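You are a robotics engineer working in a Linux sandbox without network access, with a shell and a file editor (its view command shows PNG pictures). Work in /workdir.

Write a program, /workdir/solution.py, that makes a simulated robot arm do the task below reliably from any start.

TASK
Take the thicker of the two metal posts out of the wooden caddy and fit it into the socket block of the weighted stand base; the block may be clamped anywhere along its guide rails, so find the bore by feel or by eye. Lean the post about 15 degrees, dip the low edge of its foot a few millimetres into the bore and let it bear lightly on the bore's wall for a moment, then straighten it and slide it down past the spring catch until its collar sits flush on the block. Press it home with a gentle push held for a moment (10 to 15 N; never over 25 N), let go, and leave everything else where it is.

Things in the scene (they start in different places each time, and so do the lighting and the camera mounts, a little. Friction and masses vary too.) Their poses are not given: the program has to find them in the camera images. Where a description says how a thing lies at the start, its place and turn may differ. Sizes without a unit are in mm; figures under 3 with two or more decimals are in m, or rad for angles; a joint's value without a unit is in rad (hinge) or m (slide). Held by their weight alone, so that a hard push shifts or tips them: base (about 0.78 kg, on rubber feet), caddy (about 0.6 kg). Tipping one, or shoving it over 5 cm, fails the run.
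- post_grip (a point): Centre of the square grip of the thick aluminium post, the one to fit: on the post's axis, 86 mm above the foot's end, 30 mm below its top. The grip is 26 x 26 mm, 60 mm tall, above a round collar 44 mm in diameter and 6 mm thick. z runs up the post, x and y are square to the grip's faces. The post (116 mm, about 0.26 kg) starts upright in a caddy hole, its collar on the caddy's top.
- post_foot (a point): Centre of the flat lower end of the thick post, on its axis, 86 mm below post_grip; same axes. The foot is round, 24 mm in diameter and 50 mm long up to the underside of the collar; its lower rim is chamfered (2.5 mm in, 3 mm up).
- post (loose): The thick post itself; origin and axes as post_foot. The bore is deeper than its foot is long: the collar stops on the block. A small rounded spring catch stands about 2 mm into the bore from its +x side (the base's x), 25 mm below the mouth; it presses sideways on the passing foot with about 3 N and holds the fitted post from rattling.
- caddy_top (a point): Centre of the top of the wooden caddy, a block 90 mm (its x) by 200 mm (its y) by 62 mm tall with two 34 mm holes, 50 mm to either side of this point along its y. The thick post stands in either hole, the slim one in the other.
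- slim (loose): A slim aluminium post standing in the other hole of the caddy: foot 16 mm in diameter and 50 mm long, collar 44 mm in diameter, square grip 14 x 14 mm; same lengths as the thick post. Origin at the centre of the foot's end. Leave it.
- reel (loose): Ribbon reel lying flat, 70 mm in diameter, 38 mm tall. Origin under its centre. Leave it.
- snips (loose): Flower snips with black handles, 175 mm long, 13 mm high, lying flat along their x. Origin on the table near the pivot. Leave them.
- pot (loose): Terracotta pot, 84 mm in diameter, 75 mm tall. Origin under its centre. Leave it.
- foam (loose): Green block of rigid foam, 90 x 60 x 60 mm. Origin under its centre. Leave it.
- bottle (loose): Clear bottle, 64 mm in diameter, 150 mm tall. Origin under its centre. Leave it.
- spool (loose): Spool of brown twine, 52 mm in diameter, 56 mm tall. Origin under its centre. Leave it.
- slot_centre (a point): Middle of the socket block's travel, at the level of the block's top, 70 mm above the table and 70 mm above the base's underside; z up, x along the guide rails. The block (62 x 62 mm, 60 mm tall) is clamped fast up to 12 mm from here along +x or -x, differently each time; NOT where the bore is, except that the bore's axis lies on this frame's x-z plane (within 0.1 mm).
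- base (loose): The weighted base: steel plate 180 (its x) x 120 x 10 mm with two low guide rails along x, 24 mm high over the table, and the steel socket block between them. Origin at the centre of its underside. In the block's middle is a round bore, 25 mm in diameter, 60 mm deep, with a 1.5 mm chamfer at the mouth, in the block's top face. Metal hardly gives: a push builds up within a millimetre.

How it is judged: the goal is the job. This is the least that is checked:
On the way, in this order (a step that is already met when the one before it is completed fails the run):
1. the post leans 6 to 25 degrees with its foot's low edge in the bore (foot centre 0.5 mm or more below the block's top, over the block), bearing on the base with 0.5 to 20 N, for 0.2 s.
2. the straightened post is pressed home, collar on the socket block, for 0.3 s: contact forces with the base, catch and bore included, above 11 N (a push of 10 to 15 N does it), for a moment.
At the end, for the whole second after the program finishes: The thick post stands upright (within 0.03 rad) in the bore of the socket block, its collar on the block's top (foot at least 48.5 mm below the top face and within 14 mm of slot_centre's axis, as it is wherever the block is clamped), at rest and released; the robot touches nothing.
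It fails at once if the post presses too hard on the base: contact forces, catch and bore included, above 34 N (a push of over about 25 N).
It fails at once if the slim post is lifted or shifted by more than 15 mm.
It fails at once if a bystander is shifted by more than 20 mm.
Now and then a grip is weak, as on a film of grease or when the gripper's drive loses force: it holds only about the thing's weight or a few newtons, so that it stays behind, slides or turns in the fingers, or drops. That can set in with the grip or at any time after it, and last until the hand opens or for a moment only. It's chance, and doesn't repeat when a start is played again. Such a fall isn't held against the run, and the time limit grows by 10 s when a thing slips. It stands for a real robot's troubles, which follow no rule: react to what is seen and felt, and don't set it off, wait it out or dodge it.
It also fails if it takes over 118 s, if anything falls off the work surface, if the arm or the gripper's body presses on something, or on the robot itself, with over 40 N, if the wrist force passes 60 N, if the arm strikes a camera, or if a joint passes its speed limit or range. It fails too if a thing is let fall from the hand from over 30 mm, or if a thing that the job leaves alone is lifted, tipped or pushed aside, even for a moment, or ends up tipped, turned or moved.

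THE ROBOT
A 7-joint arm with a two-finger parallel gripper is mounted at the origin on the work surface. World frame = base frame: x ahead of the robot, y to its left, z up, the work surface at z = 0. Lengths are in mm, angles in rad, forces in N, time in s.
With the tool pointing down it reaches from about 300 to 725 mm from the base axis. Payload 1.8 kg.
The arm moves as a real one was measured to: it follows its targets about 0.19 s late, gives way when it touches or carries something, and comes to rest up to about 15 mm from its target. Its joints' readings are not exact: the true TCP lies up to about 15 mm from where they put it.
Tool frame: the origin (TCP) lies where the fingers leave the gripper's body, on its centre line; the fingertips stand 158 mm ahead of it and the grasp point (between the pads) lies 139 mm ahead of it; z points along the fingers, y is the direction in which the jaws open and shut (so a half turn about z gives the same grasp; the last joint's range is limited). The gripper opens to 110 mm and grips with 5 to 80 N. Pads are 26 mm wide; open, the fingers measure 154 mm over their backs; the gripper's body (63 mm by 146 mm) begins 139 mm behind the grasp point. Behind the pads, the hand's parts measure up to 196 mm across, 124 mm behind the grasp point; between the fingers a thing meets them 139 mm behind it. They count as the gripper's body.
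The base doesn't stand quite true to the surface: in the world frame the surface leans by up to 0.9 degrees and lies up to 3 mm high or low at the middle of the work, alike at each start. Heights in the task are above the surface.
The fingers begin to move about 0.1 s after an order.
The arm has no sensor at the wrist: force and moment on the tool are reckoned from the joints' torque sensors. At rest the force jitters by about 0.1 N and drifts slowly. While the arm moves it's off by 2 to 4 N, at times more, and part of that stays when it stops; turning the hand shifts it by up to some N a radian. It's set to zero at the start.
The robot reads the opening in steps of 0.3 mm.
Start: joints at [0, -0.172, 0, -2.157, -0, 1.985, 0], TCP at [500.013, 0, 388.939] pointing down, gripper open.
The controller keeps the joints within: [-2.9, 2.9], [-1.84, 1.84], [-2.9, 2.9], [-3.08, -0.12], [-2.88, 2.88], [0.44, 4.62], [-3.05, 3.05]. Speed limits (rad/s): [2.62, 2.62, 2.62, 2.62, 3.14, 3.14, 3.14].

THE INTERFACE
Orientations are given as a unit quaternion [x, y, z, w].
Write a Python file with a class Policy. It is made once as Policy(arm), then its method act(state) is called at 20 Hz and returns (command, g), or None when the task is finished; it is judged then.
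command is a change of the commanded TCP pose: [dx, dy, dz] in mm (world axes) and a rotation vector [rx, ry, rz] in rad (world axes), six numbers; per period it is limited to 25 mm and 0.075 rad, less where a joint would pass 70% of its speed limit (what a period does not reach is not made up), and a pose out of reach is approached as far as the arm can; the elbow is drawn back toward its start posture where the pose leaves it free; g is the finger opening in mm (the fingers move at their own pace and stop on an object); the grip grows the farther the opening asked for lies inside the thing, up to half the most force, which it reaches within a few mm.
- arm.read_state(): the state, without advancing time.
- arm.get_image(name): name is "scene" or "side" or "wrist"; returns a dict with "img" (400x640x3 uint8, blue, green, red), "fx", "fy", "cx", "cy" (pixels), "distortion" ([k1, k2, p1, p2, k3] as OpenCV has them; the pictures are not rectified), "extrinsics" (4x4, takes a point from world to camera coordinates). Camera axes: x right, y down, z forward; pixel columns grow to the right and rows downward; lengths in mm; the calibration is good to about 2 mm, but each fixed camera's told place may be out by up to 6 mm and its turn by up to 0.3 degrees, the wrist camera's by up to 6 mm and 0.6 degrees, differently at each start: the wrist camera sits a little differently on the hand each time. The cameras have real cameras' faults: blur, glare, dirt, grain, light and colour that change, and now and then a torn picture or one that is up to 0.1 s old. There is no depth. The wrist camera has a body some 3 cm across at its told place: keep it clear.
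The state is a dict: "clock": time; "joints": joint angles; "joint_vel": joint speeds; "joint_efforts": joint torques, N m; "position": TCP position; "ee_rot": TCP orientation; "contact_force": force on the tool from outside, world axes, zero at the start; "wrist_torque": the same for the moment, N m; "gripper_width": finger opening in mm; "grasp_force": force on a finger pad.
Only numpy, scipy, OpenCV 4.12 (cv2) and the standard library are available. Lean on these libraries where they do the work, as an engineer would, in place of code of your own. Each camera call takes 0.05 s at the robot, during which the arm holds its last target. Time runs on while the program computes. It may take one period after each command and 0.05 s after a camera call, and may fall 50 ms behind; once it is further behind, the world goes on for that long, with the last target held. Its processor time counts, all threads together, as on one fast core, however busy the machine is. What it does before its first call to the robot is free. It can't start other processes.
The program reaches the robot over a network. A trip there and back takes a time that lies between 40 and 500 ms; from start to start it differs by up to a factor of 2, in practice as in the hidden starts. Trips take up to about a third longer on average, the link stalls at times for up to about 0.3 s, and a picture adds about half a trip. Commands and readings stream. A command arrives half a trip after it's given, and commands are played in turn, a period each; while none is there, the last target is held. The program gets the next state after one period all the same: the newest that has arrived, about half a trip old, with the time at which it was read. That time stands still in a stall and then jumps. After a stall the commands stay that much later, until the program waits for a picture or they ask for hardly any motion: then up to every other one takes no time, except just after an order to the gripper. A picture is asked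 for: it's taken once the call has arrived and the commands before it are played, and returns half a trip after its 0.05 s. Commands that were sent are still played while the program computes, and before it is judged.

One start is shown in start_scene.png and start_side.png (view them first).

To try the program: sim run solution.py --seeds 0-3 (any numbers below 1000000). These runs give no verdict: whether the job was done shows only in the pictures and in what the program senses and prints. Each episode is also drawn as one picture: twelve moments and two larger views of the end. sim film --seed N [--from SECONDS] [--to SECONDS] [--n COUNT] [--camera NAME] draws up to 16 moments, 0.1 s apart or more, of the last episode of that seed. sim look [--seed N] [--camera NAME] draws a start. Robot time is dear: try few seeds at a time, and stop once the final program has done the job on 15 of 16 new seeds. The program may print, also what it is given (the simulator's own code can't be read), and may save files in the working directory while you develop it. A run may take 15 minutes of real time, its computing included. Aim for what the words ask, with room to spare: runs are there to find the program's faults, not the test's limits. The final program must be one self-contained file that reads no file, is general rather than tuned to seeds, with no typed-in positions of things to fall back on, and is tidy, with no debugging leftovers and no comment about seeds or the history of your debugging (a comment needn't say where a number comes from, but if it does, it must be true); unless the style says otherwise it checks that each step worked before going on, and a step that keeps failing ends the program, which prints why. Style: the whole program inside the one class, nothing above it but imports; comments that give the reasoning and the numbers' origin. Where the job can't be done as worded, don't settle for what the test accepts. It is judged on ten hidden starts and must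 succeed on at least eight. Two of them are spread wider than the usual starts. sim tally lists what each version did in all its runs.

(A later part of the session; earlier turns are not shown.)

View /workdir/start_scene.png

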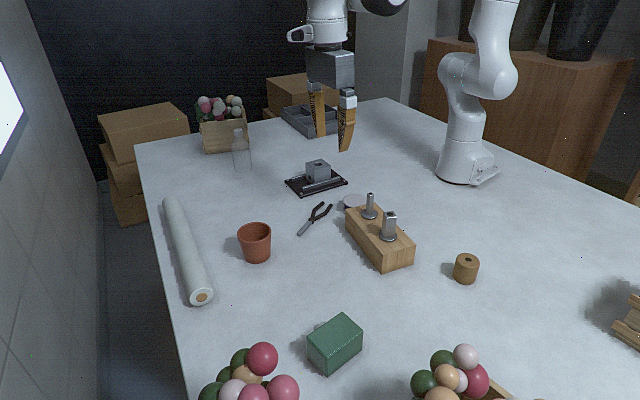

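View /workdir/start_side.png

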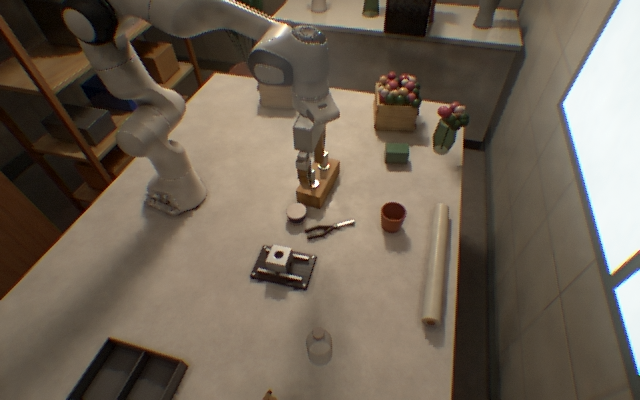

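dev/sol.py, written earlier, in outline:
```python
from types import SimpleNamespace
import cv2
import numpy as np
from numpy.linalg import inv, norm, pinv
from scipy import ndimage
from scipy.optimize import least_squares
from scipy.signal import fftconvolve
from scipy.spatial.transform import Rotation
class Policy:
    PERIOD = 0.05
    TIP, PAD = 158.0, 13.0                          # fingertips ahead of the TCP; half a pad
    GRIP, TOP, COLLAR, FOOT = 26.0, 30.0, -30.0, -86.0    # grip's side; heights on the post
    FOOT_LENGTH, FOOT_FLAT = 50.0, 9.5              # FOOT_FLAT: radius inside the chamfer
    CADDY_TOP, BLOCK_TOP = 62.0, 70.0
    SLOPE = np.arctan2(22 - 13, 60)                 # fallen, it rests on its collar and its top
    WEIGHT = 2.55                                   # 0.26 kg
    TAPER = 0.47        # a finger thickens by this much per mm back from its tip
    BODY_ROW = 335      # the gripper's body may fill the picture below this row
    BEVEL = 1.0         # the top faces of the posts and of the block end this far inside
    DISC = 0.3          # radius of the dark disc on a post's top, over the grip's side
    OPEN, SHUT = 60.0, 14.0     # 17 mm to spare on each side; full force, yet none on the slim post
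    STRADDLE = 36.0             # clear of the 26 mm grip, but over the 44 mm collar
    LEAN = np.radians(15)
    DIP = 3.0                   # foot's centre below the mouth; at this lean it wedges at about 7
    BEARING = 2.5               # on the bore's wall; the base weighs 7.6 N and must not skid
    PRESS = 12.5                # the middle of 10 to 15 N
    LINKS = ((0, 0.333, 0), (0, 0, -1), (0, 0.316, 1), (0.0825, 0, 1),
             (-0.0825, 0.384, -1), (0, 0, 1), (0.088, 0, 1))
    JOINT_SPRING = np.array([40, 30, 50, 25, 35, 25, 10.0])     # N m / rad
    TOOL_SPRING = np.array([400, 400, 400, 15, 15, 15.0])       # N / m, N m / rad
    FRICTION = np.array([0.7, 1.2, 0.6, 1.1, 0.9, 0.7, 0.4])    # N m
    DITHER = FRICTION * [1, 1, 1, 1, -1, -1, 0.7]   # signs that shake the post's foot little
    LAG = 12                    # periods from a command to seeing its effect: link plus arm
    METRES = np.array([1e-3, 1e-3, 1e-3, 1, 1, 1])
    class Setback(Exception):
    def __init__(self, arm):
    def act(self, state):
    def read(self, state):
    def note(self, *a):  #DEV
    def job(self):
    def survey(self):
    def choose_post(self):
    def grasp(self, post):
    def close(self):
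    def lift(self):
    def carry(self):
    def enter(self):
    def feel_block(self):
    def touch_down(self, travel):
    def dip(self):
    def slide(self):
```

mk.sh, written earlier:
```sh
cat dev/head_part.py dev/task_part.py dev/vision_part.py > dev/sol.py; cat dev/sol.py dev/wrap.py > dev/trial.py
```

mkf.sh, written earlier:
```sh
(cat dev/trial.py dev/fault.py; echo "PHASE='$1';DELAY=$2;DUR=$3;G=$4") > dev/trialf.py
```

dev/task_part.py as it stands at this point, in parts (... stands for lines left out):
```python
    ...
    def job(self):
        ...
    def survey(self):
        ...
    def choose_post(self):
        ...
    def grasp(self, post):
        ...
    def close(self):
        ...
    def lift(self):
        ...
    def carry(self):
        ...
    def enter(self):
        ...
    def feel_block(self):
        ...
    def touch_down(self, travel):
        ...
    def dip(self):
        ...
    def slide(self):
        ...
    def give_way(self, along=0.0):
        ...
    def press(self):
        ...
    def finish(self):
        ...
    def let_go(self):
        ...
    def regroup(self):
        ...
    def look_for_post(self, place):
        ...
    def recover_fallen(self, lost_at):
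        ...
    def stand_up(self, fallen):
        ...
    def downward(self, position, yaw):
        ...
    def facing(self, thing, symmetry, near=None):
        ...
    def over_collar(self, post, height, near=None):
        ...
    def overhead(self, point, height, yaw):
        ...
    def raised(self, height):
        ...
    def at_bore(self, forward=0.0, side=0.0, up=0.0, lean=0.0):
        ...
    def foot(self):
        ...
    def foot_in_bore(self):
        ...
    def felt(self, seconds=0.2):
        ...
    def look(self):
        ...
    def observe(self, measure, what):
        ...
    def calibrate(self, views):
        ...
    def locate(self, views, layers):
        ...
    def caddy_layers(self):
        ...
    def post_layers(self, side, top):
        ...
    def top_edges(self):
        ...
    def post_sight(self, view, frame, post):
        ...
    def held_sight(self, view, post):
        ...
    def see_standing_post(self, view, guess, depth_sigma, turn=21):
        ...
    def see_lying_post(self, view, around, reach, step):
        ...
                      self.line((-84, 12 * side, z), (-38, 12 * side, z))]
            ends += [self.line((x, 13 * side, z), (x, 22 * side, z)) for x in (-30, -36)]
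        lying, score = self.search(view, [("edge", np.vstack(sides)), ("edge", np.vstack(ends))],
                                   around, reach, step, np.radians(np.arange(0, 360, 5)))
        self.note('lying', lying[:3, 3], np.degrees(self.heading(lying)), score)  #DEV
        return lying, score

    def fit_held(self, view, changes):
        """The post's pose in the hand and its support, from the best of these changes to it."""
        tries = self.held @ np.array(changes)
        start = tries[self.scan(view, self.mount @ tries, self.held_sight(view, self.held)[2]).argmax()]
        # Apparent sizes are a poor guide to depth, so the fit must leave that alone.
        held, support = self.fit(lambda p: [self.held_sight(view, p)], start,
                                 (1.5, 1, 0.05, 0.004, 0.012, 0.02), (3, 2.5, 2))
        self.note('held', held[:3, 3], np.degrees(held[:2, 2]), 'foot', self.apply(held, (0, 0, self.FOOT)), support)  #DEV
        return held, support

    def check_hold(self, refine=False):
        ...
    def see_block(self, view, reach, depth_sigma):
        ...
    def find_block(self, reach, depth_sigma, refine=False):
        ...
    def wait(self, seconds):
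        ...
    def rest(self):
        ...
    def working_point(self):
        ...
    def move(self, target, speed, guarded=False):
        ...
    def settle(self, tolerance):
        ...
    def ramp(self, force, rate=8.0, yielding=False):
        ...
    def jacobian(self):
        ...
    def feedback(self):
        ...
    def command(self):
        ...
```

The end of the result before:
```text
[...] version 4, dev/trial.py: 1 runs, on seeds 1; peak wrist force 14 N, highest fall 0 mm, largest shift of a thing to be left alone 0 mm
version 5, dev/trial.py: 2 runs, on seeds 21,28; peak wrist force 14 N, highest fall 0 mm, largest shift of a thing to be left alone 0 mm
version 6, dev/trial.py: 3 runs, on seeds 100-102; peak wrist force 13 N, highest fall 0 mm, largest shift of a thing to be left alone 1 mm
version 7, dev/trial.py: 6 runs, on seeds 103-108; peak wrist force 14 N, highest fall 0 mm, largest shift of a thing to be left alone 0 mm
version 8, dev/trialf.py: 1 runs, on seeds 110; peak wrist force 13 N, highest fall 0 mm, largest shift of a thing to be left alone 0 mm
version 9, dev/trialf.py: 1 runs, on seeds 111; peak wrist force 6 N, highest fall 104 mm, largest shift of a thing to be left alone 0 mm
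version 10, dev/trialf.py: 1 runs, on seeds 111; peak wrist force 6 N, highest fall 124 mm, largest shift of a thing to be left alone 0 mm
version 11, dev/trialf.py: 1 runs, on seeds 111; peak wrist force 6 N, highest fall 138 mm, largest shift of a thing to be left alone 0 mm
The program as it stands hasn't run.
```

```bash
cd /workdir; sed -n 283,430p dev/task_part.py; cat dev/fault.py
```

```bash
cd /workdir; python3 -c "
import pickle,numpy as np
np.set_printoptions(precision=2,suppress=True,linewidth=200)
d=pickle.load(open('data/run_225519450.pkl','rb'))
print('\n'.join(d['notes'][-25:]))
print([(n,round(s['clock'],1)) for n,im,s,k in d['imgs']])
"; ls pics
```

```text
        return None

    def recover_fallen(self, lost_at):
        """Search the table around where the post fell; it may have landed standing or lying."""
        radial = np.arctan2(lost_at[1], lost_at[0])
        for shift in (0, 130, -130):
            self.opening = 110.0
            spot = np.clip(norm(lost_at) + shift, 375, 720) * lost_at / norm(lost_at)
            yield from self.move(self.overhead(spot, 470, radial), speed=250)
            view = yield from self.look()
            self.hide(view, view.free, view.from_world @ self.slim, self.box(16, 16, 62, 128))
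            top = self.TOP - self.FOOT
            standing, score = self.search(view, self.post_layers(self.GRIP, top), spot, 220, 1.2,
                                          np.radians(np.arange(0, 90, 10)))
            self.note('standing?', standing[:3, 3], score)  #DEV
            self.home = standing @ self.pose((0, 0, -self.FOOT))
            post = (yield from self.look_for_post(self.home)) if score > 0.4 else None
            if post is not None:
                return post
            guess, _ = self.see_lying_post(view, spot, 240, 2.5)
            middle = self.apply(guess, (-28, 0, 0))
            self.opening = 110.0
            yield from self.move(self.overhead(middle, 350, radial), speed=200)
            lying, score = self.see_lying_post((yield from self.look()), middle, 55, 1)
            if score > 0.33:
                yield from self.stand_up(lying)
                post = yield from self.look_for_post(self.home)
                if post is None:
                    raise RuntimeError("the fallen post did not stay up")
                return post
        raise RuntimeError("the post fell and cannot be found on the open table")

    def stand_up(self, fallen):
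        """Pick the lying post up and stand it on the table where it lay.

        The hand comes in slanting from the post's top end, so that it shares the quarter turn
        between the pick and the setting down and stays clear of the table in both.
        """
        tip = self.apply(fallen, (-4, 0, 0))
        # The wrist is 350 mm behind the fingertips; nearer than 300 mm to the base axis it
        # would meet the arm, and much past 700 mm it cannot go.
        slants = [slant for slant in np.radians((45, 35, 25))
                  if 300 < norm(self.apply(fallen, (350 * np.sin(slant), 0, 0))) < 700]
        if not slants:
            raise RuntimeError("the fallen post lies where the hand cannot stand it up")
        slant = slants[0]
        hand = (self.pose(rotvec=fallen[:3, 1] * slant)
                @ self.downward((0, 0, 0), self.facing(fallen, np.pi)) @ self.pose((0, 0, -self.TIP)))
        corner = self.PAD * np.sin(slant)       # the fingertips' low corner is this far below them
        self.opening = self.OPEN
        yield from self.move(self.pose(tip + [0, 0, 150]) @ hand, speed=120)
        yield from self.move(self.pose(tip + [0, 0, corner + 28]) @ hand, speed=80, guarded=True)
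        yield from self.settle(2.0)
        if not (yield from self.touch_down(50)):
            raise RuntimeError("the fingertips found no table beside the fallen post")
        table = self.apply(self.hand, (0, 0, self.TIP))[2] - corner
        self.note('table', table)  #DEV
        yield from self.move(self.pose(tip + [0, 0, table + corner + 2]) @ hand, speed=30)
        yield from self.wait(0.4)
        yield from self.close()
        # The grip's centre lies midway between the collar's radius and half the grip's side.
        post = fallen @ self.pose((0, 0, table + 17.5), (0, np.pi / 2 + self.SLOPE, 0))
        self.held = inv(self.hand) @ post
        self.held[1, 3] = 0
        self.tracking = True
        yield from self.move(self.raised(120), speed=120)

        # Set it down with the hand slanting across the line from the robot, which it can reach.
        radial = np.arctan2(tip[1], tip[0])
        across = radial + np.copysign(np.pi / 2, np.sin(self.heading(self.goal) - radial))
        upright = self.pose(fallen[:3, 3] + [0, 0, table - self.FOOT],
                            (0, 0, across - self.heading(inv(self.held))))
        yield from self.move(self.pose((0, 0, 90)) @ upright @ inv(self.held), speed=140)
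        yield from self.move(self.pose((0, 0, 22)) @ upright @ inv(self.held), speed=70, guarded=True)
        yield from self.settle(2.0)
        if not (yield from self.touch_down(45)):
            raise RuntimeError("the post's foot found no table")
        self.home = self.pose((self.hand @ self.held)[:3, 3], (0, 0, self.heading(upright)))
        self.note('stood', self.home[:3, 3], np.degrees((self.hand @ self.held)[:2, 2]))  #DEV
        yield from self.let_go()

    # --------------------------------------------------------- poses for the job

    def downward(self, position, yaw):
        return self.pose(position, (0, 0, yaw)) @ self.pose(rotvec=(np.pi, 0, 0))

    def facing(self, thing, symmetry, near=None):
        """Of a thing's equivalent yaws, the nearest to a given one, or else to straight outward."""
        near = np.arctan2(thing[1, 3], thing[0, 3]) if near is None else near
        return near + (self.heading(thing) - near + symmetry / 2) % symmetry - symmetry / 2

    def over_collar(self, post, height, near=None):
        """The hand's pose square to a standing post, the fingertips this far over its collar.

        Of the four faces it takes the one nearest a given yaw, or else the hand's present one.
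        """
        yaw = self.facing(post, np.pi / 2, self.heading(self.goal) if near is None else near)
        return self.downward(post[:3, 3] + [0, 0, self.COLLAR + height + self.TIP], yaw)

    def overhead(self, point, height, yaw):
        """The hand's pose that shows a point clear of the fingers; the camera is 66 mm ahead."""
        return self.downward((point[0], point[1], height), yaw) @ self.pose((-75, 0, 0))

    def raised(self, height):
        return self.pose((0, 0, height)) @ self.goal

    def at_bore(self, forward=0.0, side=0.0, up=0.0, lean=0.0):
        """The hand's pose that puts the foot's centre here, the post leaning toward +side.

        That is the way the jaws close, so the pads, not friction, hold the lean.
        """
        foot = self.bore @ self.pose((forward, side, up), (-lean, 0, 0))
        return foot @ self.pose((0, 0, -self.FOOT)) @ inv(self.held)

    def foot(self):
        return self.apply(self.hand @ self.held, (0, 0, self.FOOT))

    def foot_in_bore(self):
        return self.apply(inv(self.bore), self.foot())

    def felt(self, seconds=0.2):
        return np.mean(self.wrenches[-round(seconds / self.PERIOD):], axis=0)

    # ---------------------------------------------------------- seeing the things

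    def look(self):
        yield from self.rest()
        shot = self.arm.get_image("wrist")
        self.read(self.arm.read_state())
        return self.make_view(shot, True)

    def observe(self, measure, what):
        """Measure in a fresh wrist picture; a spoilt picture gets two more tries."""
        for _ in range(3):
            result = measure((yield from self.look()))
            if result is not None:
                return result
        raise self.Setback(f"cannot make out {what}")

    def calibrate(self, views):
        """Correct the wrist camera's told mount by the outlines of the open fingers."""
        half = views[0].width / 2 + 0.4     # the gap looks that much wider than it reads
        edges = []
        for side in (-1, 1):
            front, back = (self.PAD, side * half, self.TIP), (-self.PAD, side * half, self.TIP)
            outer = (self.PAD, side * (half + 58 * self.TAPER), self.TIP - 58)
            edges += [self.line(front, back, 1), self.line(front, outer, 1.5),
                      self.line(back, (-self.PAD, side * half, 80))]


_W=Policy
class Policy(_W):
    t0=None;over=False
    def act(s,st):
        r=super().act(st)
        if r is None: return r
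        if s.over and len(s.imgs)>getattr(s,'nsaved',0):
            s.nsaved=len(s.imgs);_pk.dump((s.imgs[-1],s.mount,s.told_mount,s.caddy,s.bases,s.slim),open(f'data/shot_{int(_t.time())%10**6}_{s.nsaved}.pkl','wb'))
        g=s.steps;names=[]
        while g is not None: names.append(g.__name__);g=g.gi_yieldfrom
        if s.t0 is None and PHASE in names: s.t0=st['clock']+DELAY
        if s.t0 is not None and not s.over and st['clock']>s.t0:
            if s.opening>30 or st['clock']>s.t0+DUR: s.over=True
            else:
                if len(s.log)%20==0: print('  weak',round(st['clock'],1),st['gripper_width'],round(st['grasp_force'],1))
                return r[0],G
        return r
```

```text
  1.9 locate 468.0 -188.0 132.0 0.29
  1.9 locate 440.0 -120.0 30.0 0.18
  6.5 caddy [ 465.5 -188.5    0. ] 40.5 0.7 [0.32 0.48] [0.45 0.3 ]
  8.6 post [ 430.77 -147.94   98.18] [-1.35  0.56] 23.79 0.66 0.8
 11.4 post [ 430.  -147.4  100.3] [-1.31  1.4 ] 26.33 0.74 0.84
 12.6 settle 0.65 0.86
 15.1 collar 5.05 [-1.1   1.83  6.13 -0.49  0.39  0.  ]
 16.4 settle 0.65 1.21
 17.4 grip 24.21 39.88
 17.4 held prior [ -0.62   0.   132.16] [-0.53 -0.  ]
 18.5 held [  2.55   0.15 132.13] [-0.49 -0.09] foot [  3.29   0.3  218.13] 0.72
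 20.3 top [-0.08 -0.06] 0.9
 20.3 held [  2.48   0.2  132.13] [-0.49 -0.22] foot [  3.22   0.53 218.13] 0.88
 24.3 released [-0.52  0.52  0.91 -0.13 -0.08 -0.01]
 27.2 standing? [453.72 247.8    0.  ] 0.38
 27.2 lying [380.42 134.8    0.  ] 120.0 0.36
 29.7 lying [377.42 137.55   0.  ] 120.0 0.41
 36.2 settle 1.0 1.94
 40.6 table -0.76
 42.7 grip 23.94 39.86
 49.9 settle 1.65 1.84
 54.6 stood [377.86 138.72  74.44] [ 0.17 -0.3 ]
 55.6 released [-1.75 -0.2  -0.36 -1.65 -0.87 -0.29]
 60.5 post [368.4  137.94  73.17] [ 0.06 -0.02] 106.9 0.16 0.07
 61.6 post [368.13 138.28  73.7 ] [ 0.1  -0.02] 103.84 0.16 0.08
[('wrist', 0.3), ('wrist', 2.2), ('scene', 2.7), ('side', 3.0), ('wrist', 6.5), ('wrist', 8.6), ('wrist', 11.4), ('wrist', 18.5), ('wrist', 20.3), ('wrist', 27.2), ('wrist', 29.7), ('wrist', 60.5), ('wrist', 61.6)]
film_10_100.png
film_10_101.png
film_10_102.png
film_16_103.png
film_16_104.png
film_16_105.png
film_16_106.png
film_16_107.png
film_16_108.png
film_17_110.png
film_18_111.png
film_19_111.png
film_20_111.png
film_2_0.png
film_2_1.png
film_3_4.png
film_4_2.png
film_5_1.png
film_6_21.png
film_7_28.png
look_1.png
look_10.png
look_11.png
look_12.png
look_13.png
look_14.png
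look_15.png
look_2.png
look_3.png
look_4.png
look_5.png
look_6.png
look_7.png
look_8.png
look_9.png
part_0_111.png
part_1_111.png
part_2_111.png
part_3_111.png
```

```bash
cd /workdir; sim film --seed 111 --from 50 --to 54.6 --n 2 --camera side; sim film --seed 111 --from 50 --to 54.6 --n 2 --camera scene;  sim film --seed 111 --from 41 --to 54.6 --n 4 --camera wrist
```

```text
picture: /workdir/pics/part_4_111.png
picture: /workdir/pics/part_5_111.png
picture: /workdir/pics/part_6_111.png
```

View /workdir/pics/part_4_111.png

View /workdir/pics/part_5_111.png

View /workdir/pics/part_6_111.png

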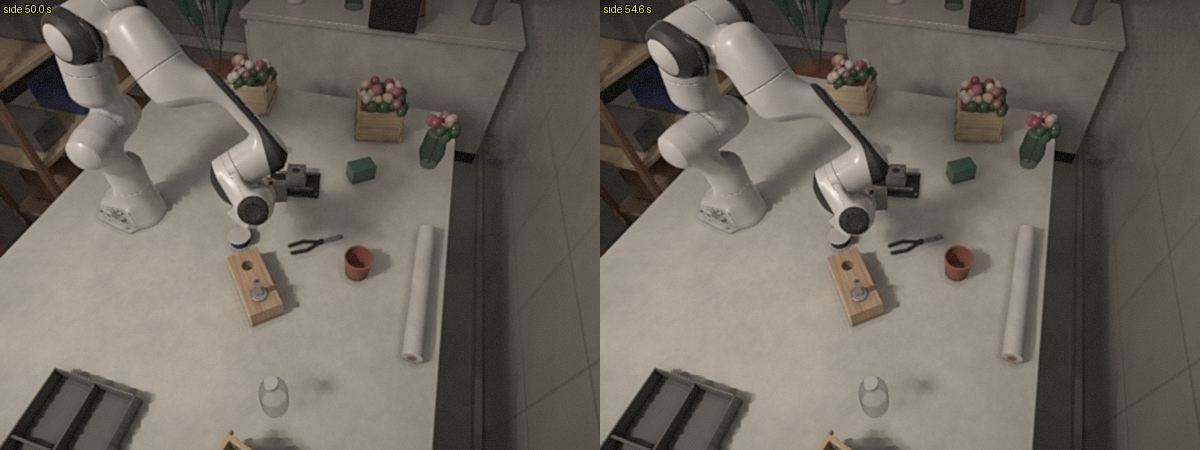

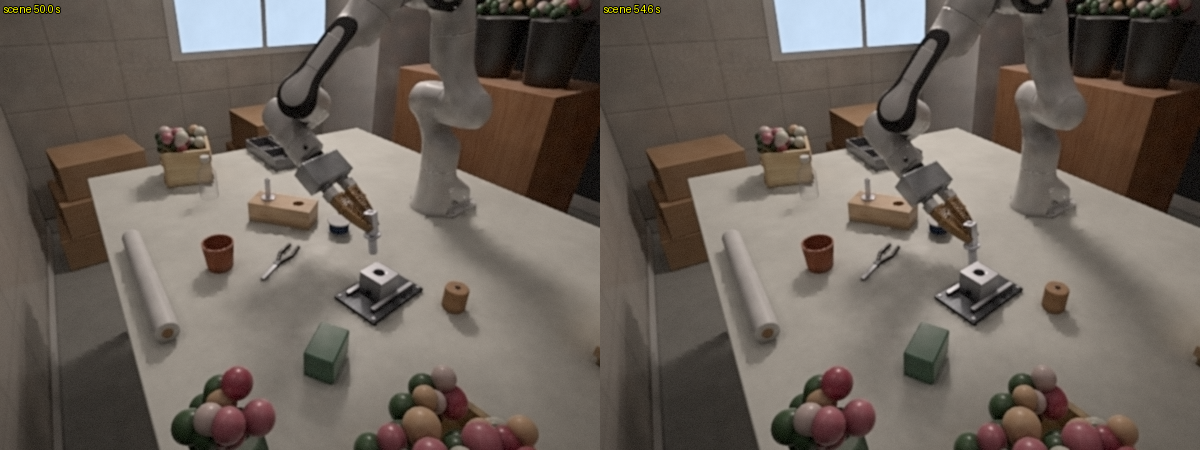

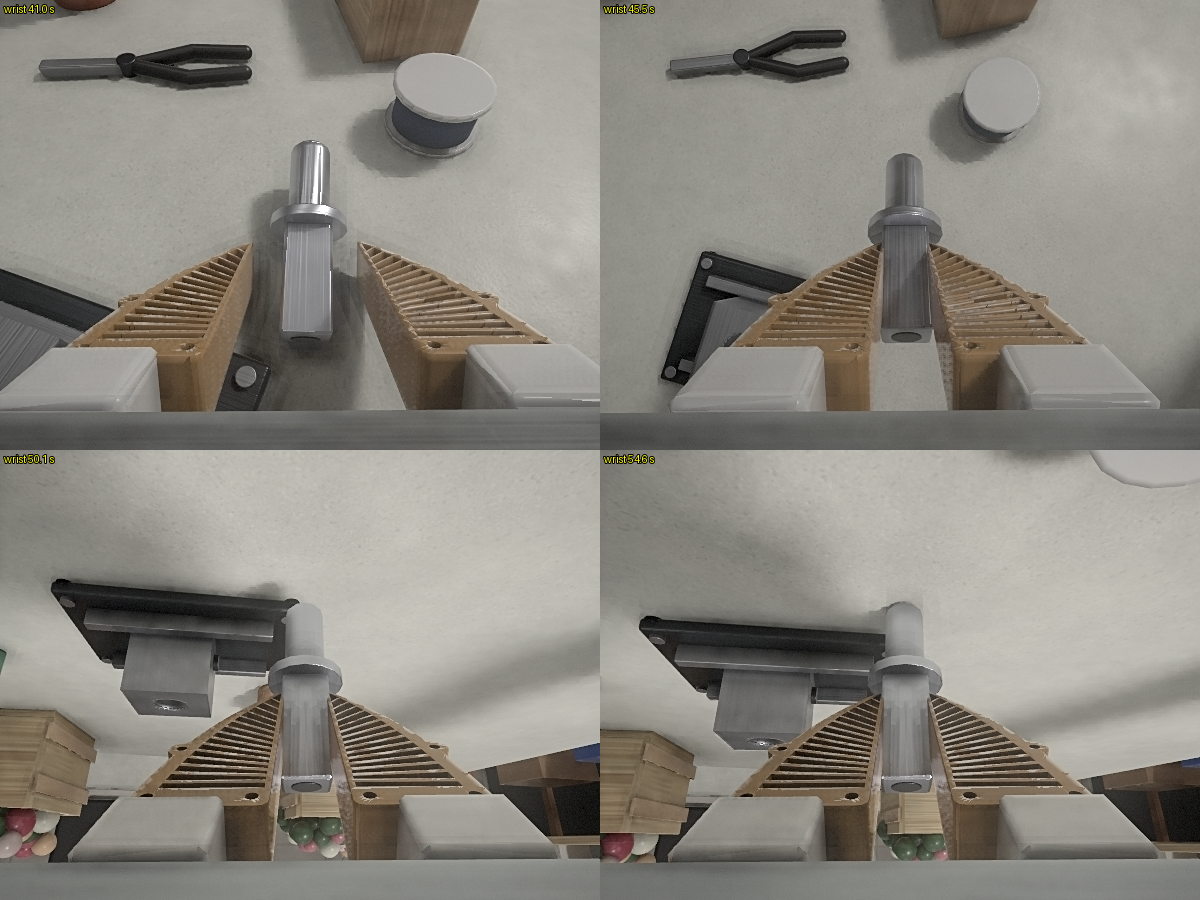

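```bash
cd /workdir; cat > dev/t9.py <<'E'
import pickle,numpy as np,sys
sys.path.insert(0,'dev')
from sol import *
np.set_printoptions(precision=2,suppress=True,linewidth=200)
d=pickle.load(open('data/run_225519450.pkl','rb'))
P=Policy(None);M=d['mount'];im=d['imgs'][-1][1]
print(im['fx'],im['cx'],im['cy']);print(inv(M))
held=[l['held'] for l in d['log'] if 45<l['st']['clock']<46][0];print(held)
def pr(p,f=1): 
    c=P.apply(M,p);return c[...,:2]/c[...,2:]
print('tip',pr([13,12,158]))
for nm,p in dict(topf=(13,13,30),topb=(-13,13,30),rootf=(13,13,-30),rootb=(-13,13,-30),colside=(0,22,-33),colf=(22,0,-30),colf2=(22,0,-36),colb=(-22,0,-30),colb2=(-22,0,-36),footf=(12,0,-83),footb=(-12,0,-83),footside=(0,12,-83)).items(): print(nm,pr(P.apply(held,p)).round(3))
for l in d['log']:
    if 49<l['st']['clock']<56 and round(l['st']['clock']*20)%4==0: print(round(l['st']['clock'],2),np.array(l['st']['position']),l['goal'][:3,3],np.array(l['st']['contact_force']),l['st']['gripper_width'],np.degrees(P.difference(l['goal'],P.pose(l['st']['position'],Rotation.from_quat(l['st']['ee_rot']).as_rotvec()))[3:]))
E
python3 dev/t9.py
```

```text
359.4222222222223 319.5 199.5
[[ -0.01  -0.98  -0.2   67.43]
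 [  1.    -0.01  -0.01  -1.56]
 [  0.    -0.2    0.98 -62.73]
 [  0.     0.     0.     1.  ]]
[[ -0.6    0.    -0.8    0.29]
 [  0.01   1.    -0.     0.  ]
 [  0.8   -0.    -0.6  149.75]
 [  0.     0.     0.     1.  ]]
tip [0.07 0.04]
topf [0.07 0.25]
topb [0.08 0.23]
rootf [0.07 0.01]
rootb [ 0.07 -0.04]
colside [ 0.1  -0.03]
colf [0.01 0.02]
colf2 [0.01 0.  ]
colb [ 0.01 -0.06]
colb2 [ 0.01 -0.09]
footf [ 0.01 -0.17]
footb [ 0.01 -0.23]
footside [ 0.06 -0.2 ]
49.21 [417.78  24.07 195.06] [417.2   24.6  197.16] [-2.89  0.06 -3.21] 23.664 [ 0.34  0.02 -0.33]
49.41 [418.25  24.06 195.39] [417.2   24.6  197.16] [-2.25  0.32 -3.34] 23.664 [ 0.19  0.15 -0.29]
49.59 [418.42  24.16 195.74] [417.2   24.6  197.16] [-2.2   0.72 -3.43] 23.664 [ 0.09  0.2  -0.31]
49.81 [418.11  24.33 195.91] [417.2   24.6  197.16] [-2.26  0.29 -3.91] 23.664 [ 0.05  0.22 -0.26]
50.0 [417.89  24.55 196.1 ] [417.2   24.6  195.16] [-1.98  0.27 -3.69] 23.664 [ 0.05  0.18 -0.28]
50.22 [417.55  24.49 196.23] [417.2   24.6  193.16] [-2.06  0.97 -3.97] 23.664 [ 0.09  0.17 -0.22]
50.41 [417.53  24.41 195.89] [417.2   24.6  191.16] [-2.62  0.49 -3.5 ] 23.664 [-0.01  0.2  -0.15]
50.59 [417.49  24.91 194.83] [417.2   24.6  189.16] [-2.51 -0.02 -3.07] 23.664 [-0.07  0.17 -0.14]
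50.62 [417.39  24.75 194.51] [417.2   24.6  188.66] [-2.82 -0.3  -3.17] 23.664 [-0.04  0.18 -0.09]
50.81 [417.31  25.02 192.96] [417.2   24.6  187.16] [-2.64 -0.29 -2.79] 23.664 [-0.05  0.14 -0.05]
51.01 [417.22  25.08 191.25] [417.2   24.6  185.16] [-2.21 -0.05 -2.28] 23.664 [-0.02  0.11  0.02]
51.19 [417.21  25.25 189.67] [417.2   24.6  183.16] [-2.41 -0.09 -2.35] 23.664 [-0.01  0.05  0.05]
51.6 [417.05  25.29 185.78] [417.2   24.6  179.16] [-1.55 -0.14 -2.44] 23.664 [ 0.08 -0.05  0.16]
51.78 [417.09  25.41 184.08] [417.2   24.6  177.16] [-1.09  0.88 -2.57] 23.664 [ 0.09 -0.1   0.17]
52.01 [416.93  25.23 181.83] [417.2   24.6  175.16] [-0.71  0.31 -2.33] 23.664 [ 0.15 -0.1   0.21]
52.18 [417.01  25.4  180.19] [417.2   24.6  173.16] [-0.73  0.92 -2.21] 23.664 [ 0.14 -0.14  0.19]
52.41 [416.86  25.2  177.92] [417.2   24.6  171.16] [-0.94  0.5  -2.15] 23.664 [ 0.19 -0.12  0.22]
52.58 [417.    25.39 176.37] [417.2   24.6  169.16] [-0.78  0.62 -2.2 ] 23.664 [ 0.17 -0.17  0.19]
52.82 [416.76  25.09 173.91] [417.2   24.6  167.16] [-1.25  0.5  -2.74] 23.664 [ 0.23 -0.12  0.22]
52.83 [416.73  25.03 173.83] [417.2   24.6  166.66] [-1.61  0.28 -3.01] 23.664 [ 0.23 -0.12  0.23]
53.02 [416.73  25.07 171.94] [417.2   24.6  165.16] [-1.07  0.18 -2.84] 23.664 [ 0.24 -0.12  0.22]
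53.2 [416.79  25.17 170.14] [417.2   24.6  163.16] [-1.72  0.31 -2.05] 23.664 [ 0.24 -0.14  0.2 ]
53.41 [416.73  25.08 168.07] [417.2   24.6  161.16] [-1.52  0.35 -2.55] 23.664 [ 0.26 -0.13  0.2 ]
53.61 [416.71  25.05 166.1 ] [417.2   24.6  159.16] [-1.46  0.29 -2.66] 23.664 [ 0.27 -0.13  0.19]
53.81 [416.79  25.14 164.79] [417.2   24.6  157.16] [-1.09 -0.26 -0.98] 23.664 [ 0.15 -0.17  0.15]
54.02 [417.08  25.14 164.5 ] [417.2   24.6  156.16] [-1.58 -0.3  -0.75] 23.664 [ 0.02 -0.13  0.15]
54.19 [417.33  25.43 164.2 ] [417.2   24.6  156.16] [-1.64 -0.88  0.47] 23.664 [-0.09 -0.14  0.13]
54.4 [417.47  25.4  163.84] [417.2   24.6  156.16] [-1.53 -0.86  0.79] 23.664 [-0.21 -0.15  0.15]
54.61 [417.5   25.4  163.66] [417.2   24.6  156.16] [-1.63 -0.57  0.42] 23.664 [-0.29 -0.17  0.16]
54.81 [417.57  25.54 163.53] [417.2   24.6  156.16] [-1.63 -0.45  0.09] 23.664 [-0.34 -0.17  0.14]
55.01 [417.63  25.66 163.43] [417.2   24.6  156.16] [-1.63  0.16  0.16] 23.664 [-0.38 -0.16  0.12]
55.2 [417.58  25.68 161.96] [417.2   24.6  156.16] [-1.42  0.32 -1.49] 51.952 [-0.18 -0.1   0.17]
55.62 [416.82  25.4  158.73] [417.4   24.57 159.94] [-1.97 -0.45 -0.68] 60.112 [0.05 0.02 0.07]
55.81 [417.01  25.33 158.37] [420.4   16.1  166.65] [-1.96 -0.01 -0.65] 60.112 [0.08 0.04 0.04]
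```

```bash
cd /workdir; cat >> dev/t9.py <<'E'
import cv2
img=cv2.imread('pics/part_6_111.png')
out=[]
for (r,c) in ((0,0),(0,1),(1,1)):
    t=img[r*450:(r+1)*450,c*600:(c+1)*600]
    big=cv2.resize(t[120:370,240:380],None,fx=4,fy=4,interpolation=cv2.INTER_CUBIC)
    for y in range(120,370,10): cv2.putText(big,str(y),(0,(y-120)*4+4),0,0.35,(0,0,255)); cv2.line(big,(30,(y-120)*4),(45,(y-120)*4),(0,0,255))
    out.append(big)
cv2.imwrite('a.png',np.hstack(out))
E
python3 dev/t9.py >/dev/null
```

View /workdir/a.png

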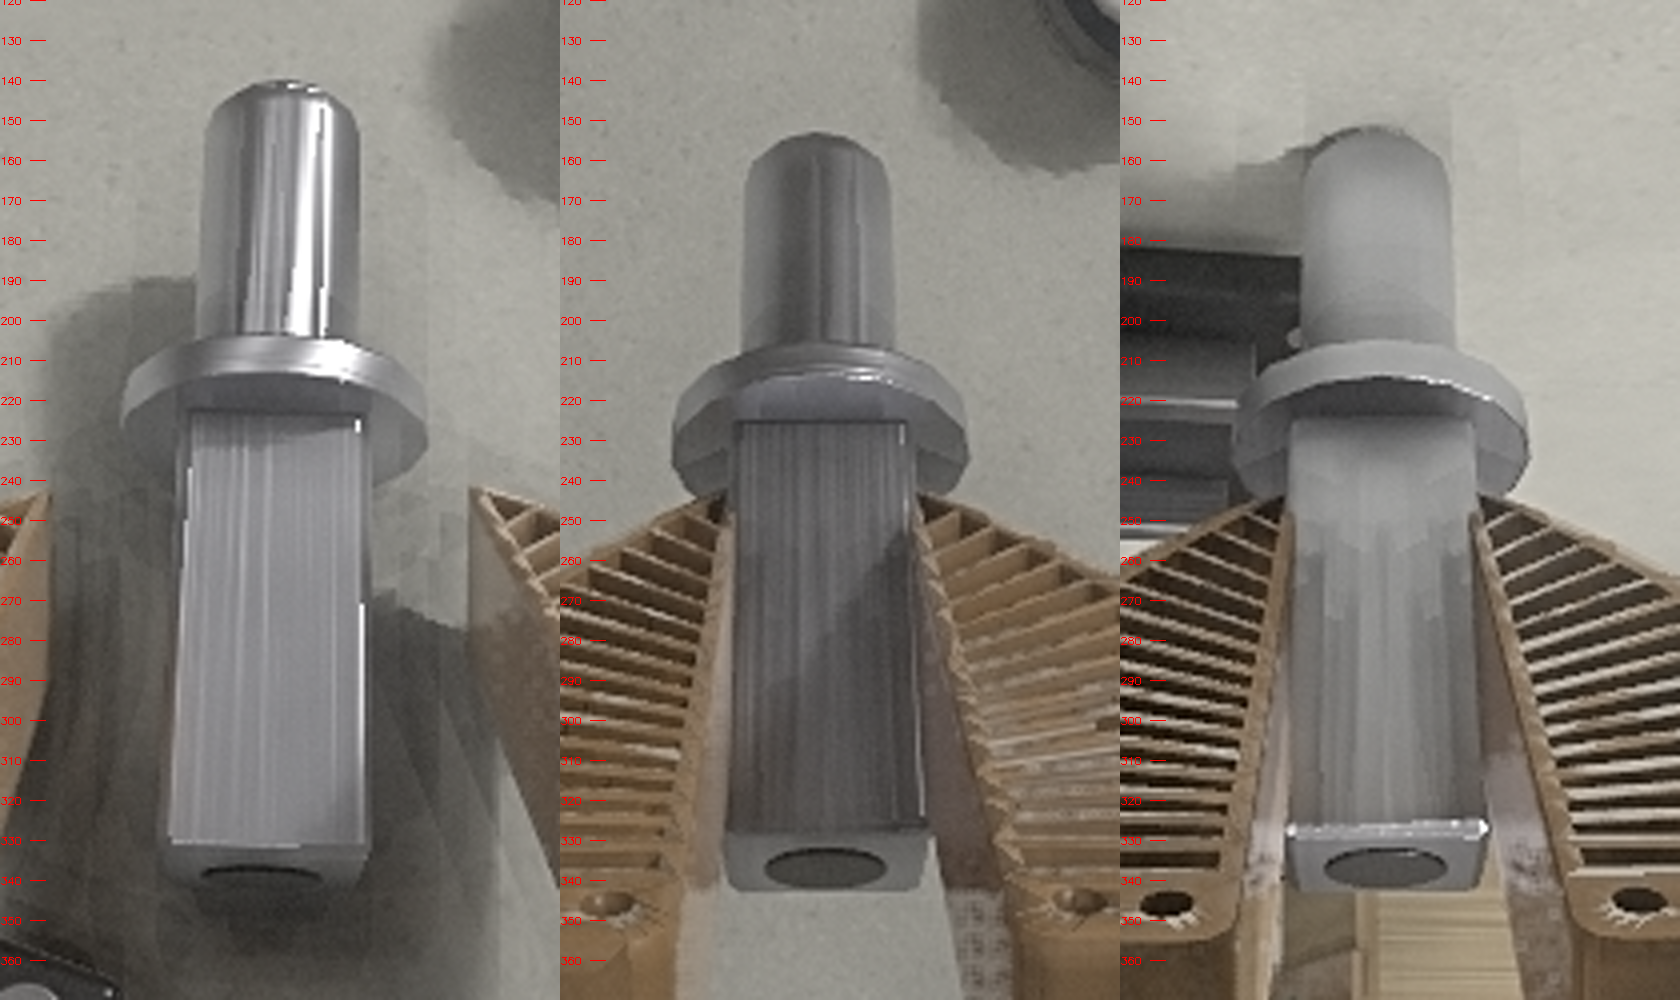

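```bash
cd /workdir; python3 - <<'E'
p='dev/task_part.py';s=open(p).read()
s=s.replace('''        yield from self.move(self.raised(120), speed=120)

        # Set it''','''        yield from self.move(self.raised(120), speed=120)
        # The closing pads can pitch it by 10 degrees, and it stands only within 8.
        self.held = yield from self.observe(self.see_slanted_post, "the post in the hand")

        # Set it''')
s=s.replace('''    def fit_held(self, view, changes):''','''    def see_slanted_post(self, view):
        """Pose in the hand of a post picked up lying; its -x side was up and faces the camera."""
        rims = np.vstack([self.circle(22, self.COLLAR), self.circle(22, self.COLLAR - 6),
                          self.circle(11, self.FOOT + 1.5, count=60)])
        edges = np.vstack([self.top_edges(), rims[rims[:, 0] < -5],
                           self.line((-13, -11, self.COLLAR), (-13, 11, self.COLLAR), 1)])
        tries = self.held @ np.array([self.pose((x, 0, z), (0, pitch, 0)) for x in range(-8, 9, 2)
                                      for z in range(-16, 17) for pitch in np.linspace(-0.35, 0.35, 21)])
        start = tries[self.scan(view, self.mount @ tries, edges).argmax()]
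        held, support = self.fit(
            lambda p: [(view, self.mount, self.visible(view, view.bare, self.mount @ p, edges))],
            start, (2, 1, 2, 0.01, 0.05, 0.01), (3, 2, 1.5))
        self.note('slanted', (inv(self.held) @ held)[:3, 3], np.degrees(self.difference(held, self.held)[3:]), support)  #DEV
        return held if support > 0.35 else None

    def fit_held(self, view, changes):''')
open(p,'w').write(s)
E
sh dev/mk.sh; cat > dev/t10.py <<'E'
import pickle,numpy as np,sys,cv2,time
sys.path.insert(0,'dev')
from sol import *
np.set_printoptions(precision=2,suppress=True,linewidth=200)
d=pickle.load(open('data/run_225519450.pkl','rb'))
P=Policy(None);P.mount=d['mount'];P.told_mount=d['told'];im=dict(d['imgs'][-1][1]);P.note=print
img=cv2.imread('pics/part_6_111.png');out=[]
for (r,c) in ((0,0),(0,1),(1,0),(1,1)):
    P.held=[l['held'] for l in d['log'] if 45<l['st']['clock']<46][0]
    t=cv2.resize(img[r*450:(r+1)*450,c*600:(c+1)*600],(533,400));t=cv2.copyMakeBorder(t,0,0,53,54,cv2.BORDER_REPLICATE)
    im['img']=t;im['distortion']=np.zeros(5);P.state=dict(gripper_width=24 if r+c else 60)
    v=P.make_view(im,True);t0=time.time();h=P.see_slanted_post(v);print(time.time()-t0)
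    b=cv2.resize(t,None,fx=4,fy=4)
    if h is not None:
      for q in P.project(v,P.apply(P.mount@h,np.vstack([P.top_edges(),P.circle(22,-30),P.circle(11,-84.5)])[:,:3])): cv2.circle(b,tuple(int(x) for x in q*4+2),1,(0,0,255))
    out.append(b[400:1350,1100:1500])
cv2.imwrite('a.png',np.hstack(out))
E
python3 dev/t10.py
```

View /workdir/a.png

```text
slanted [12.03  0.78  1.38] [ 0.18 10.36 -0.31] 0.7705483227778958
0.2972104549407959
slanted [ 3.49 -0.13  7.35] [ 0.11 -7.87 -0.04] 0.890135975459705
0.22688722610473633
slanted [ 2.7  -0.15  7.45] [ 0.16 -7.8  -0.11] 0.759726569492053
0.22435569763183594
slanted [ 3.94 -0.03  7.07] [ 0.   -7.61 -0.03] 0.6792303956484952
0.22937417030334473
```

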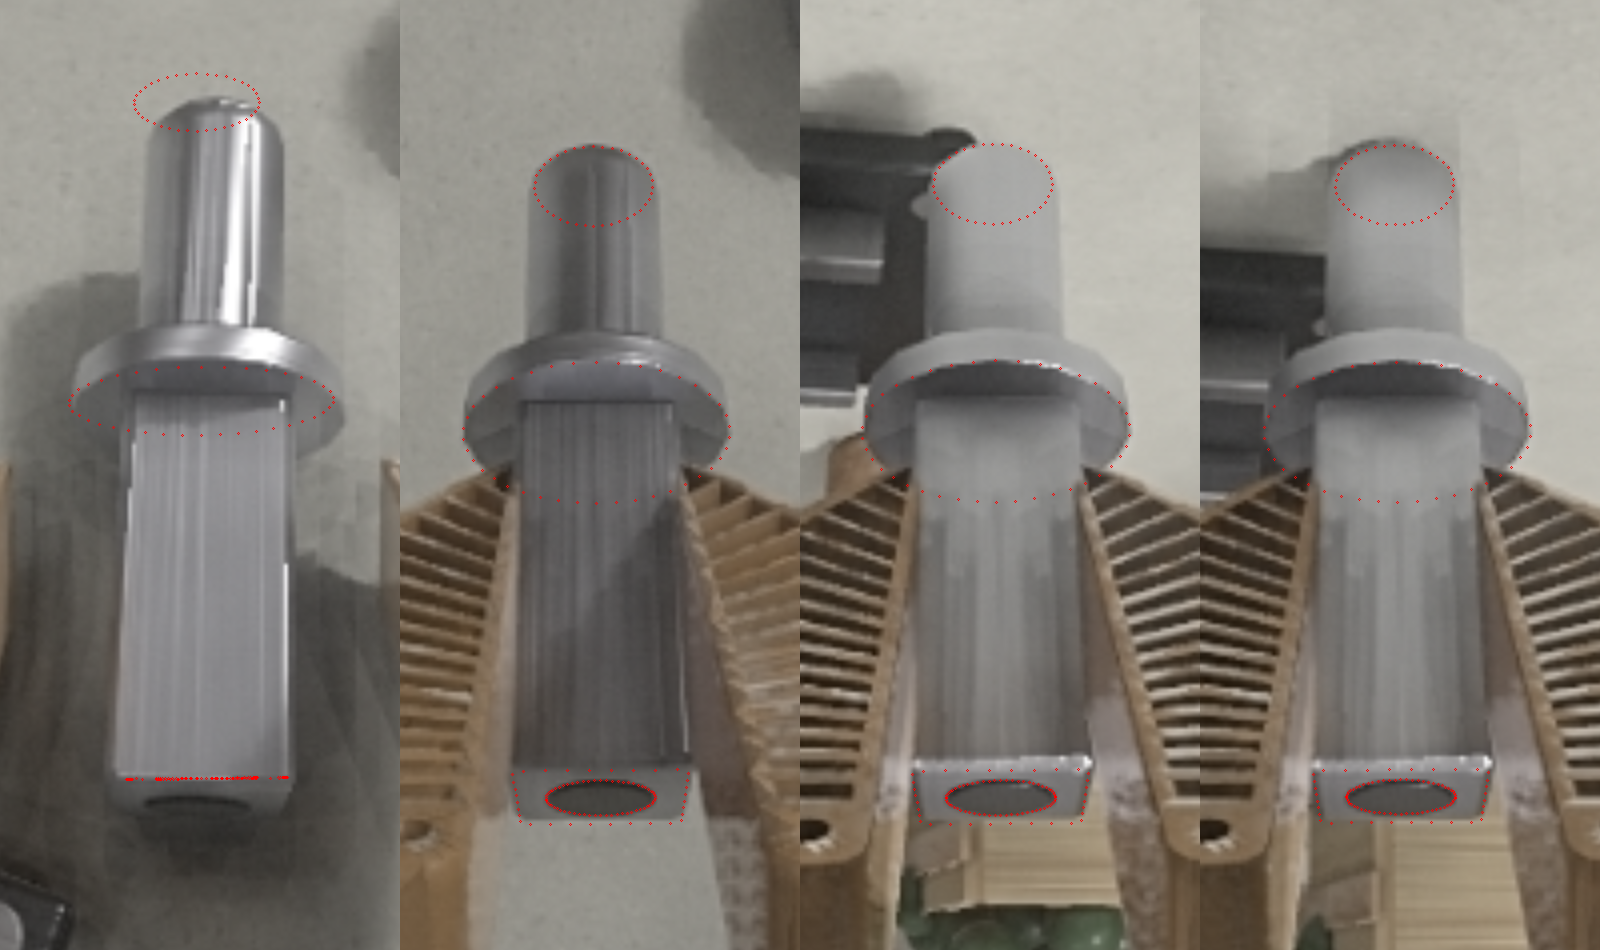

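```bash
cd /workdir; python3 - <<'E'
p='dev/task_part.py';s=open(p).read()
s=s.replace('''        # The closing pads can pitch it by 10 degrees, and it stands only within 8.
        self.held = yield from self.observe(self.see_slanted_post, "the post in the hand")
''','''        # The closing pads can pitch it by 8 degrees, which is about where it topples.
        self.held = self.see_slanted_post((yield from self.look()))
''')
s=s.replace("return held if support > 0.35 else None","return held if support > 0.35 else self.held")
s=s.replace('''raise RuntimeError("the fallen post did not stay up")''','''raise self.Setback("the fallen post did not stay up")''')
s=s.replace("self.pose((0, 0, 22)) @ upright","self.pose((0, 0, 18)) @ upright")
open(p,'w').write(s)
E
sh dev/mk.sh; sh dev/mkf.sh carry 0.9 0.6 28; F='locate|settle|  *[0-9.]+ (mount|caddy|hover|top|held) '; sim run dev/trialf.py --seeds 111-113 | grep -vE "$F"
```

```text
seed 111: ran (114.42 s, 3.31 s of it while the program computed)
  peaks (forces smoothed over 0.04 s; joint_speed as a share of its limit): {'wrist_N': 12.36, 'joint_speed': 0.41}
  printed:
      8.8 post [ 430.66 -148.35   97.29] [-1.28  0.86] 22.79 0.69 0.79
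     11.6 post [ 429.94 -147.41  100.46] [-1.14  1.6 ] 26.2 0.74 0.83
     15.4 collar 4.88 [-1.04  1.62  6.67 -0.45  0.43  0.  ]
     17.8 grip 24.21 39.89
    Setback: the post slipped out of the fingers.
     24.7 released [-0.01  0.91  1.63 -0.16 -0.09 -0.  ]
     27.6 standing? [453.1  248.85   0.  ] 0.41
     30.6 post [463.58 267.83  99.97] [-0.49  0.04] 59.62 0.31 0.26
     31.7 post [463.65 266.48  89.98] [-0.45 -0.13] 70.38 0.33 0.32
     31.7 lying [376.1  145.55   0.  ] 115.0 0.39
     34.3 lying [372.93 146.17   0.  ] 115.0 0.45
     45.3 table -0.77
     47.3 grip 23.94 39.89
     49.7 slanted [-1.76  0.08  8.19] [-0.11  0.06  0.15] 0.82
     59.3 stood [373.51 147.83  83.98] [ 0.15 -0.32]
     60.3 released [-1.93  0.08  0.17 -1.84 -0.98 -0.33]
     65.3 post [377.3  153.73  81.52] [-2.29  0.29] 109.86 0.71 0.87
     66.7 post [376.98 153.92  82.01] [-2.34  0.31] 112.11 0.7 0.88
     69.6 post [375.45 154.68  85.54] [-1.48  0.46] 109.8 0.73 0.87
     73.4 collar 3.62 [-1.36 -1.33  5.63 -0.02  0.18 -0.01]
     75.7 grip 24.75 39.35
     81.5 block [458.5  262.25  76.73] 9.98 0.63 0.83
     84.0 block [457.04 264.99  75.11] 9.13 0.63 0.83
     90.0 touch [-19.85 -10.39   0.43] [-0.86 -0.95  0.57  0.7   0.12  0.03]
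     90.0 block [455.86 264.66  73.09] 9.12 0.48 0.72
     94.5 dipped [ 0.29 -1.75 -2.4 ] [-0.56 -1.33 -2.76  1.06  0.25  0.04]
     96.1 bearing [-0.59  0.26 -3.07] [ 1.02 -3.2  -2.68  0.63  0.18  0.03]
    100.8 straight [-1.28 -1.87 -8.23] [ 0.14  0.55 -3.05 -0.31  0.    0.02]
    104.8 slid [ -1.97  -2.1  -49.67] [-1.14 -0.28  0.27 -0.01 -0.17 -0.01]
    109.0 pressed [ -2.63  -1.98 -50.26] [-1.02 -0.98 12.89 -0.12  0.07  0.01] -12.37 -0.05
    110.6 released [ 0.32 -0.08  0.69  0.04  0.03  0.01]
    112.9 post [454.32 262.05 104.89] [-1.8   0.32] 34.51 0.59 0.92
    Done: the post is seated in the bore and released.
    data/run_226120913.pkl
seed 112: ran (59.73 s, 5.35 s of it while the program computed)
  peaks (forces smoothed over 0.04 s; joint_speed as a share of its limit): {'wrist_N': 6.92, 'joint_speed': 0.51}
  printed:
      9.1 post [ 420.05 -252.17  101.52] [-1.15  1.56] 5.0 0.7 0.92
     11.9 post [ 420.19 -250.54  104.35] [-0.98  1.37] 4.17 0.75 0.89
     15.7 collar 2.36 [0.02 0.18 7.42 0.05 0.7  0.29]
     17.9 grip 24.21 39.87
      weak 23.2 24.208000000000002 39.9
    Setback: the post slipped out of the fingers.
     25.1 released [-0.21 -0.04 -0.5   0.03 -0.06 -0.05]
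     28.2 standing? [367.37  -7.6    0.  ] 0.29
     28.2 lying [335.07 -67.2    0.  ] 10.0 0.29
     31.1 lying [276.49 -79.06   0.  ] -170.0 0.32
     34.4 standing? [334.26 -61.49   0.  ] 0.31
     34.4 lying [351.46  -5.29   0.  ] 110.0 0.28
     37.3 lying [332.04 -66.6    0.  ] 15.0 0.33
     45.0 table 11.42
     46.9 grip 20.94 39.88
    Setback: a poor grip, 20.9 mm wide with 40 N.
     47.8 released [-1.67 -2.36  1.08  0.8  -1.68 -0.17]
     51.2 standing? [275.36 -82.16   0.  ] 0.41
     54.1 post [266.18 -85.17  98.72] [0.27 0.68] 20.57 0.4 0.33
     55.2 post [264.12 -80.92  83.4 ] [-0.02 -0.04] 15.96 0.43 0.32
     55.2 lying [336.56 -71.06   0.  ] 10.0 0.32
     57.5 lying [276.99 -83.92   0.  ] -165.0 0.34
    Stopped: the fallen post lies where the hand cannot stand it up.
    data/run_226060633.pkl
seed 113: ran (38.95 s, 3.66 s of it while the program computed)
  peaks (forces smoothed over 0.04 s; joint_speed as a share of its limit): {'wrist_N': 5.07, 'joint_speed': 0.31}
  printed:
      9.6 post [ 497.51 -241.11   99.88] [-1.11  2.13] 71.88 0.74 0.96
     12.5 post [ 497.79 -239.08  103.  ] [-1.04  2.  ] 72.18 0.78 0.92
     16.3 collar 4.28 [-1.46  0.56  5.69 -0.32  0.32 -0.14]
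     18.5 grip 24.21 39.88
    Setback: the post slipped out of the fingers.
     25.7 released [-2.82 -0.01  1.84 -0.5  -0.63 -0.78]
     28.7 standing? [375.46  25.18   0.  ] 0.3
     28.7 lying [414.26 -15.02   0.  ] -45.0 0.41
     31.2 lying [411.46  -6.22   0.  ] -40.0 0.31
     34.0 standing? [432.76   5.04   0.  ] 0.33
     34.0 lying [368.56  35.94   0.  ] 120.0 0.27
     36.8 lying [366.56  32.69   0.  ] 140.0 0.36
    Stopped: the fallen post lies where the hand cannot stand it up.
    data/run_226042712.pkl
seed 111 drawn, picture: /workdir/pics/film_23_111.png
seed 112 drawn, picture: /workdir/pics/film_23_112.png
seed 113 drawn, picture: /workdir/pics/film_23_113.png
3 run
```

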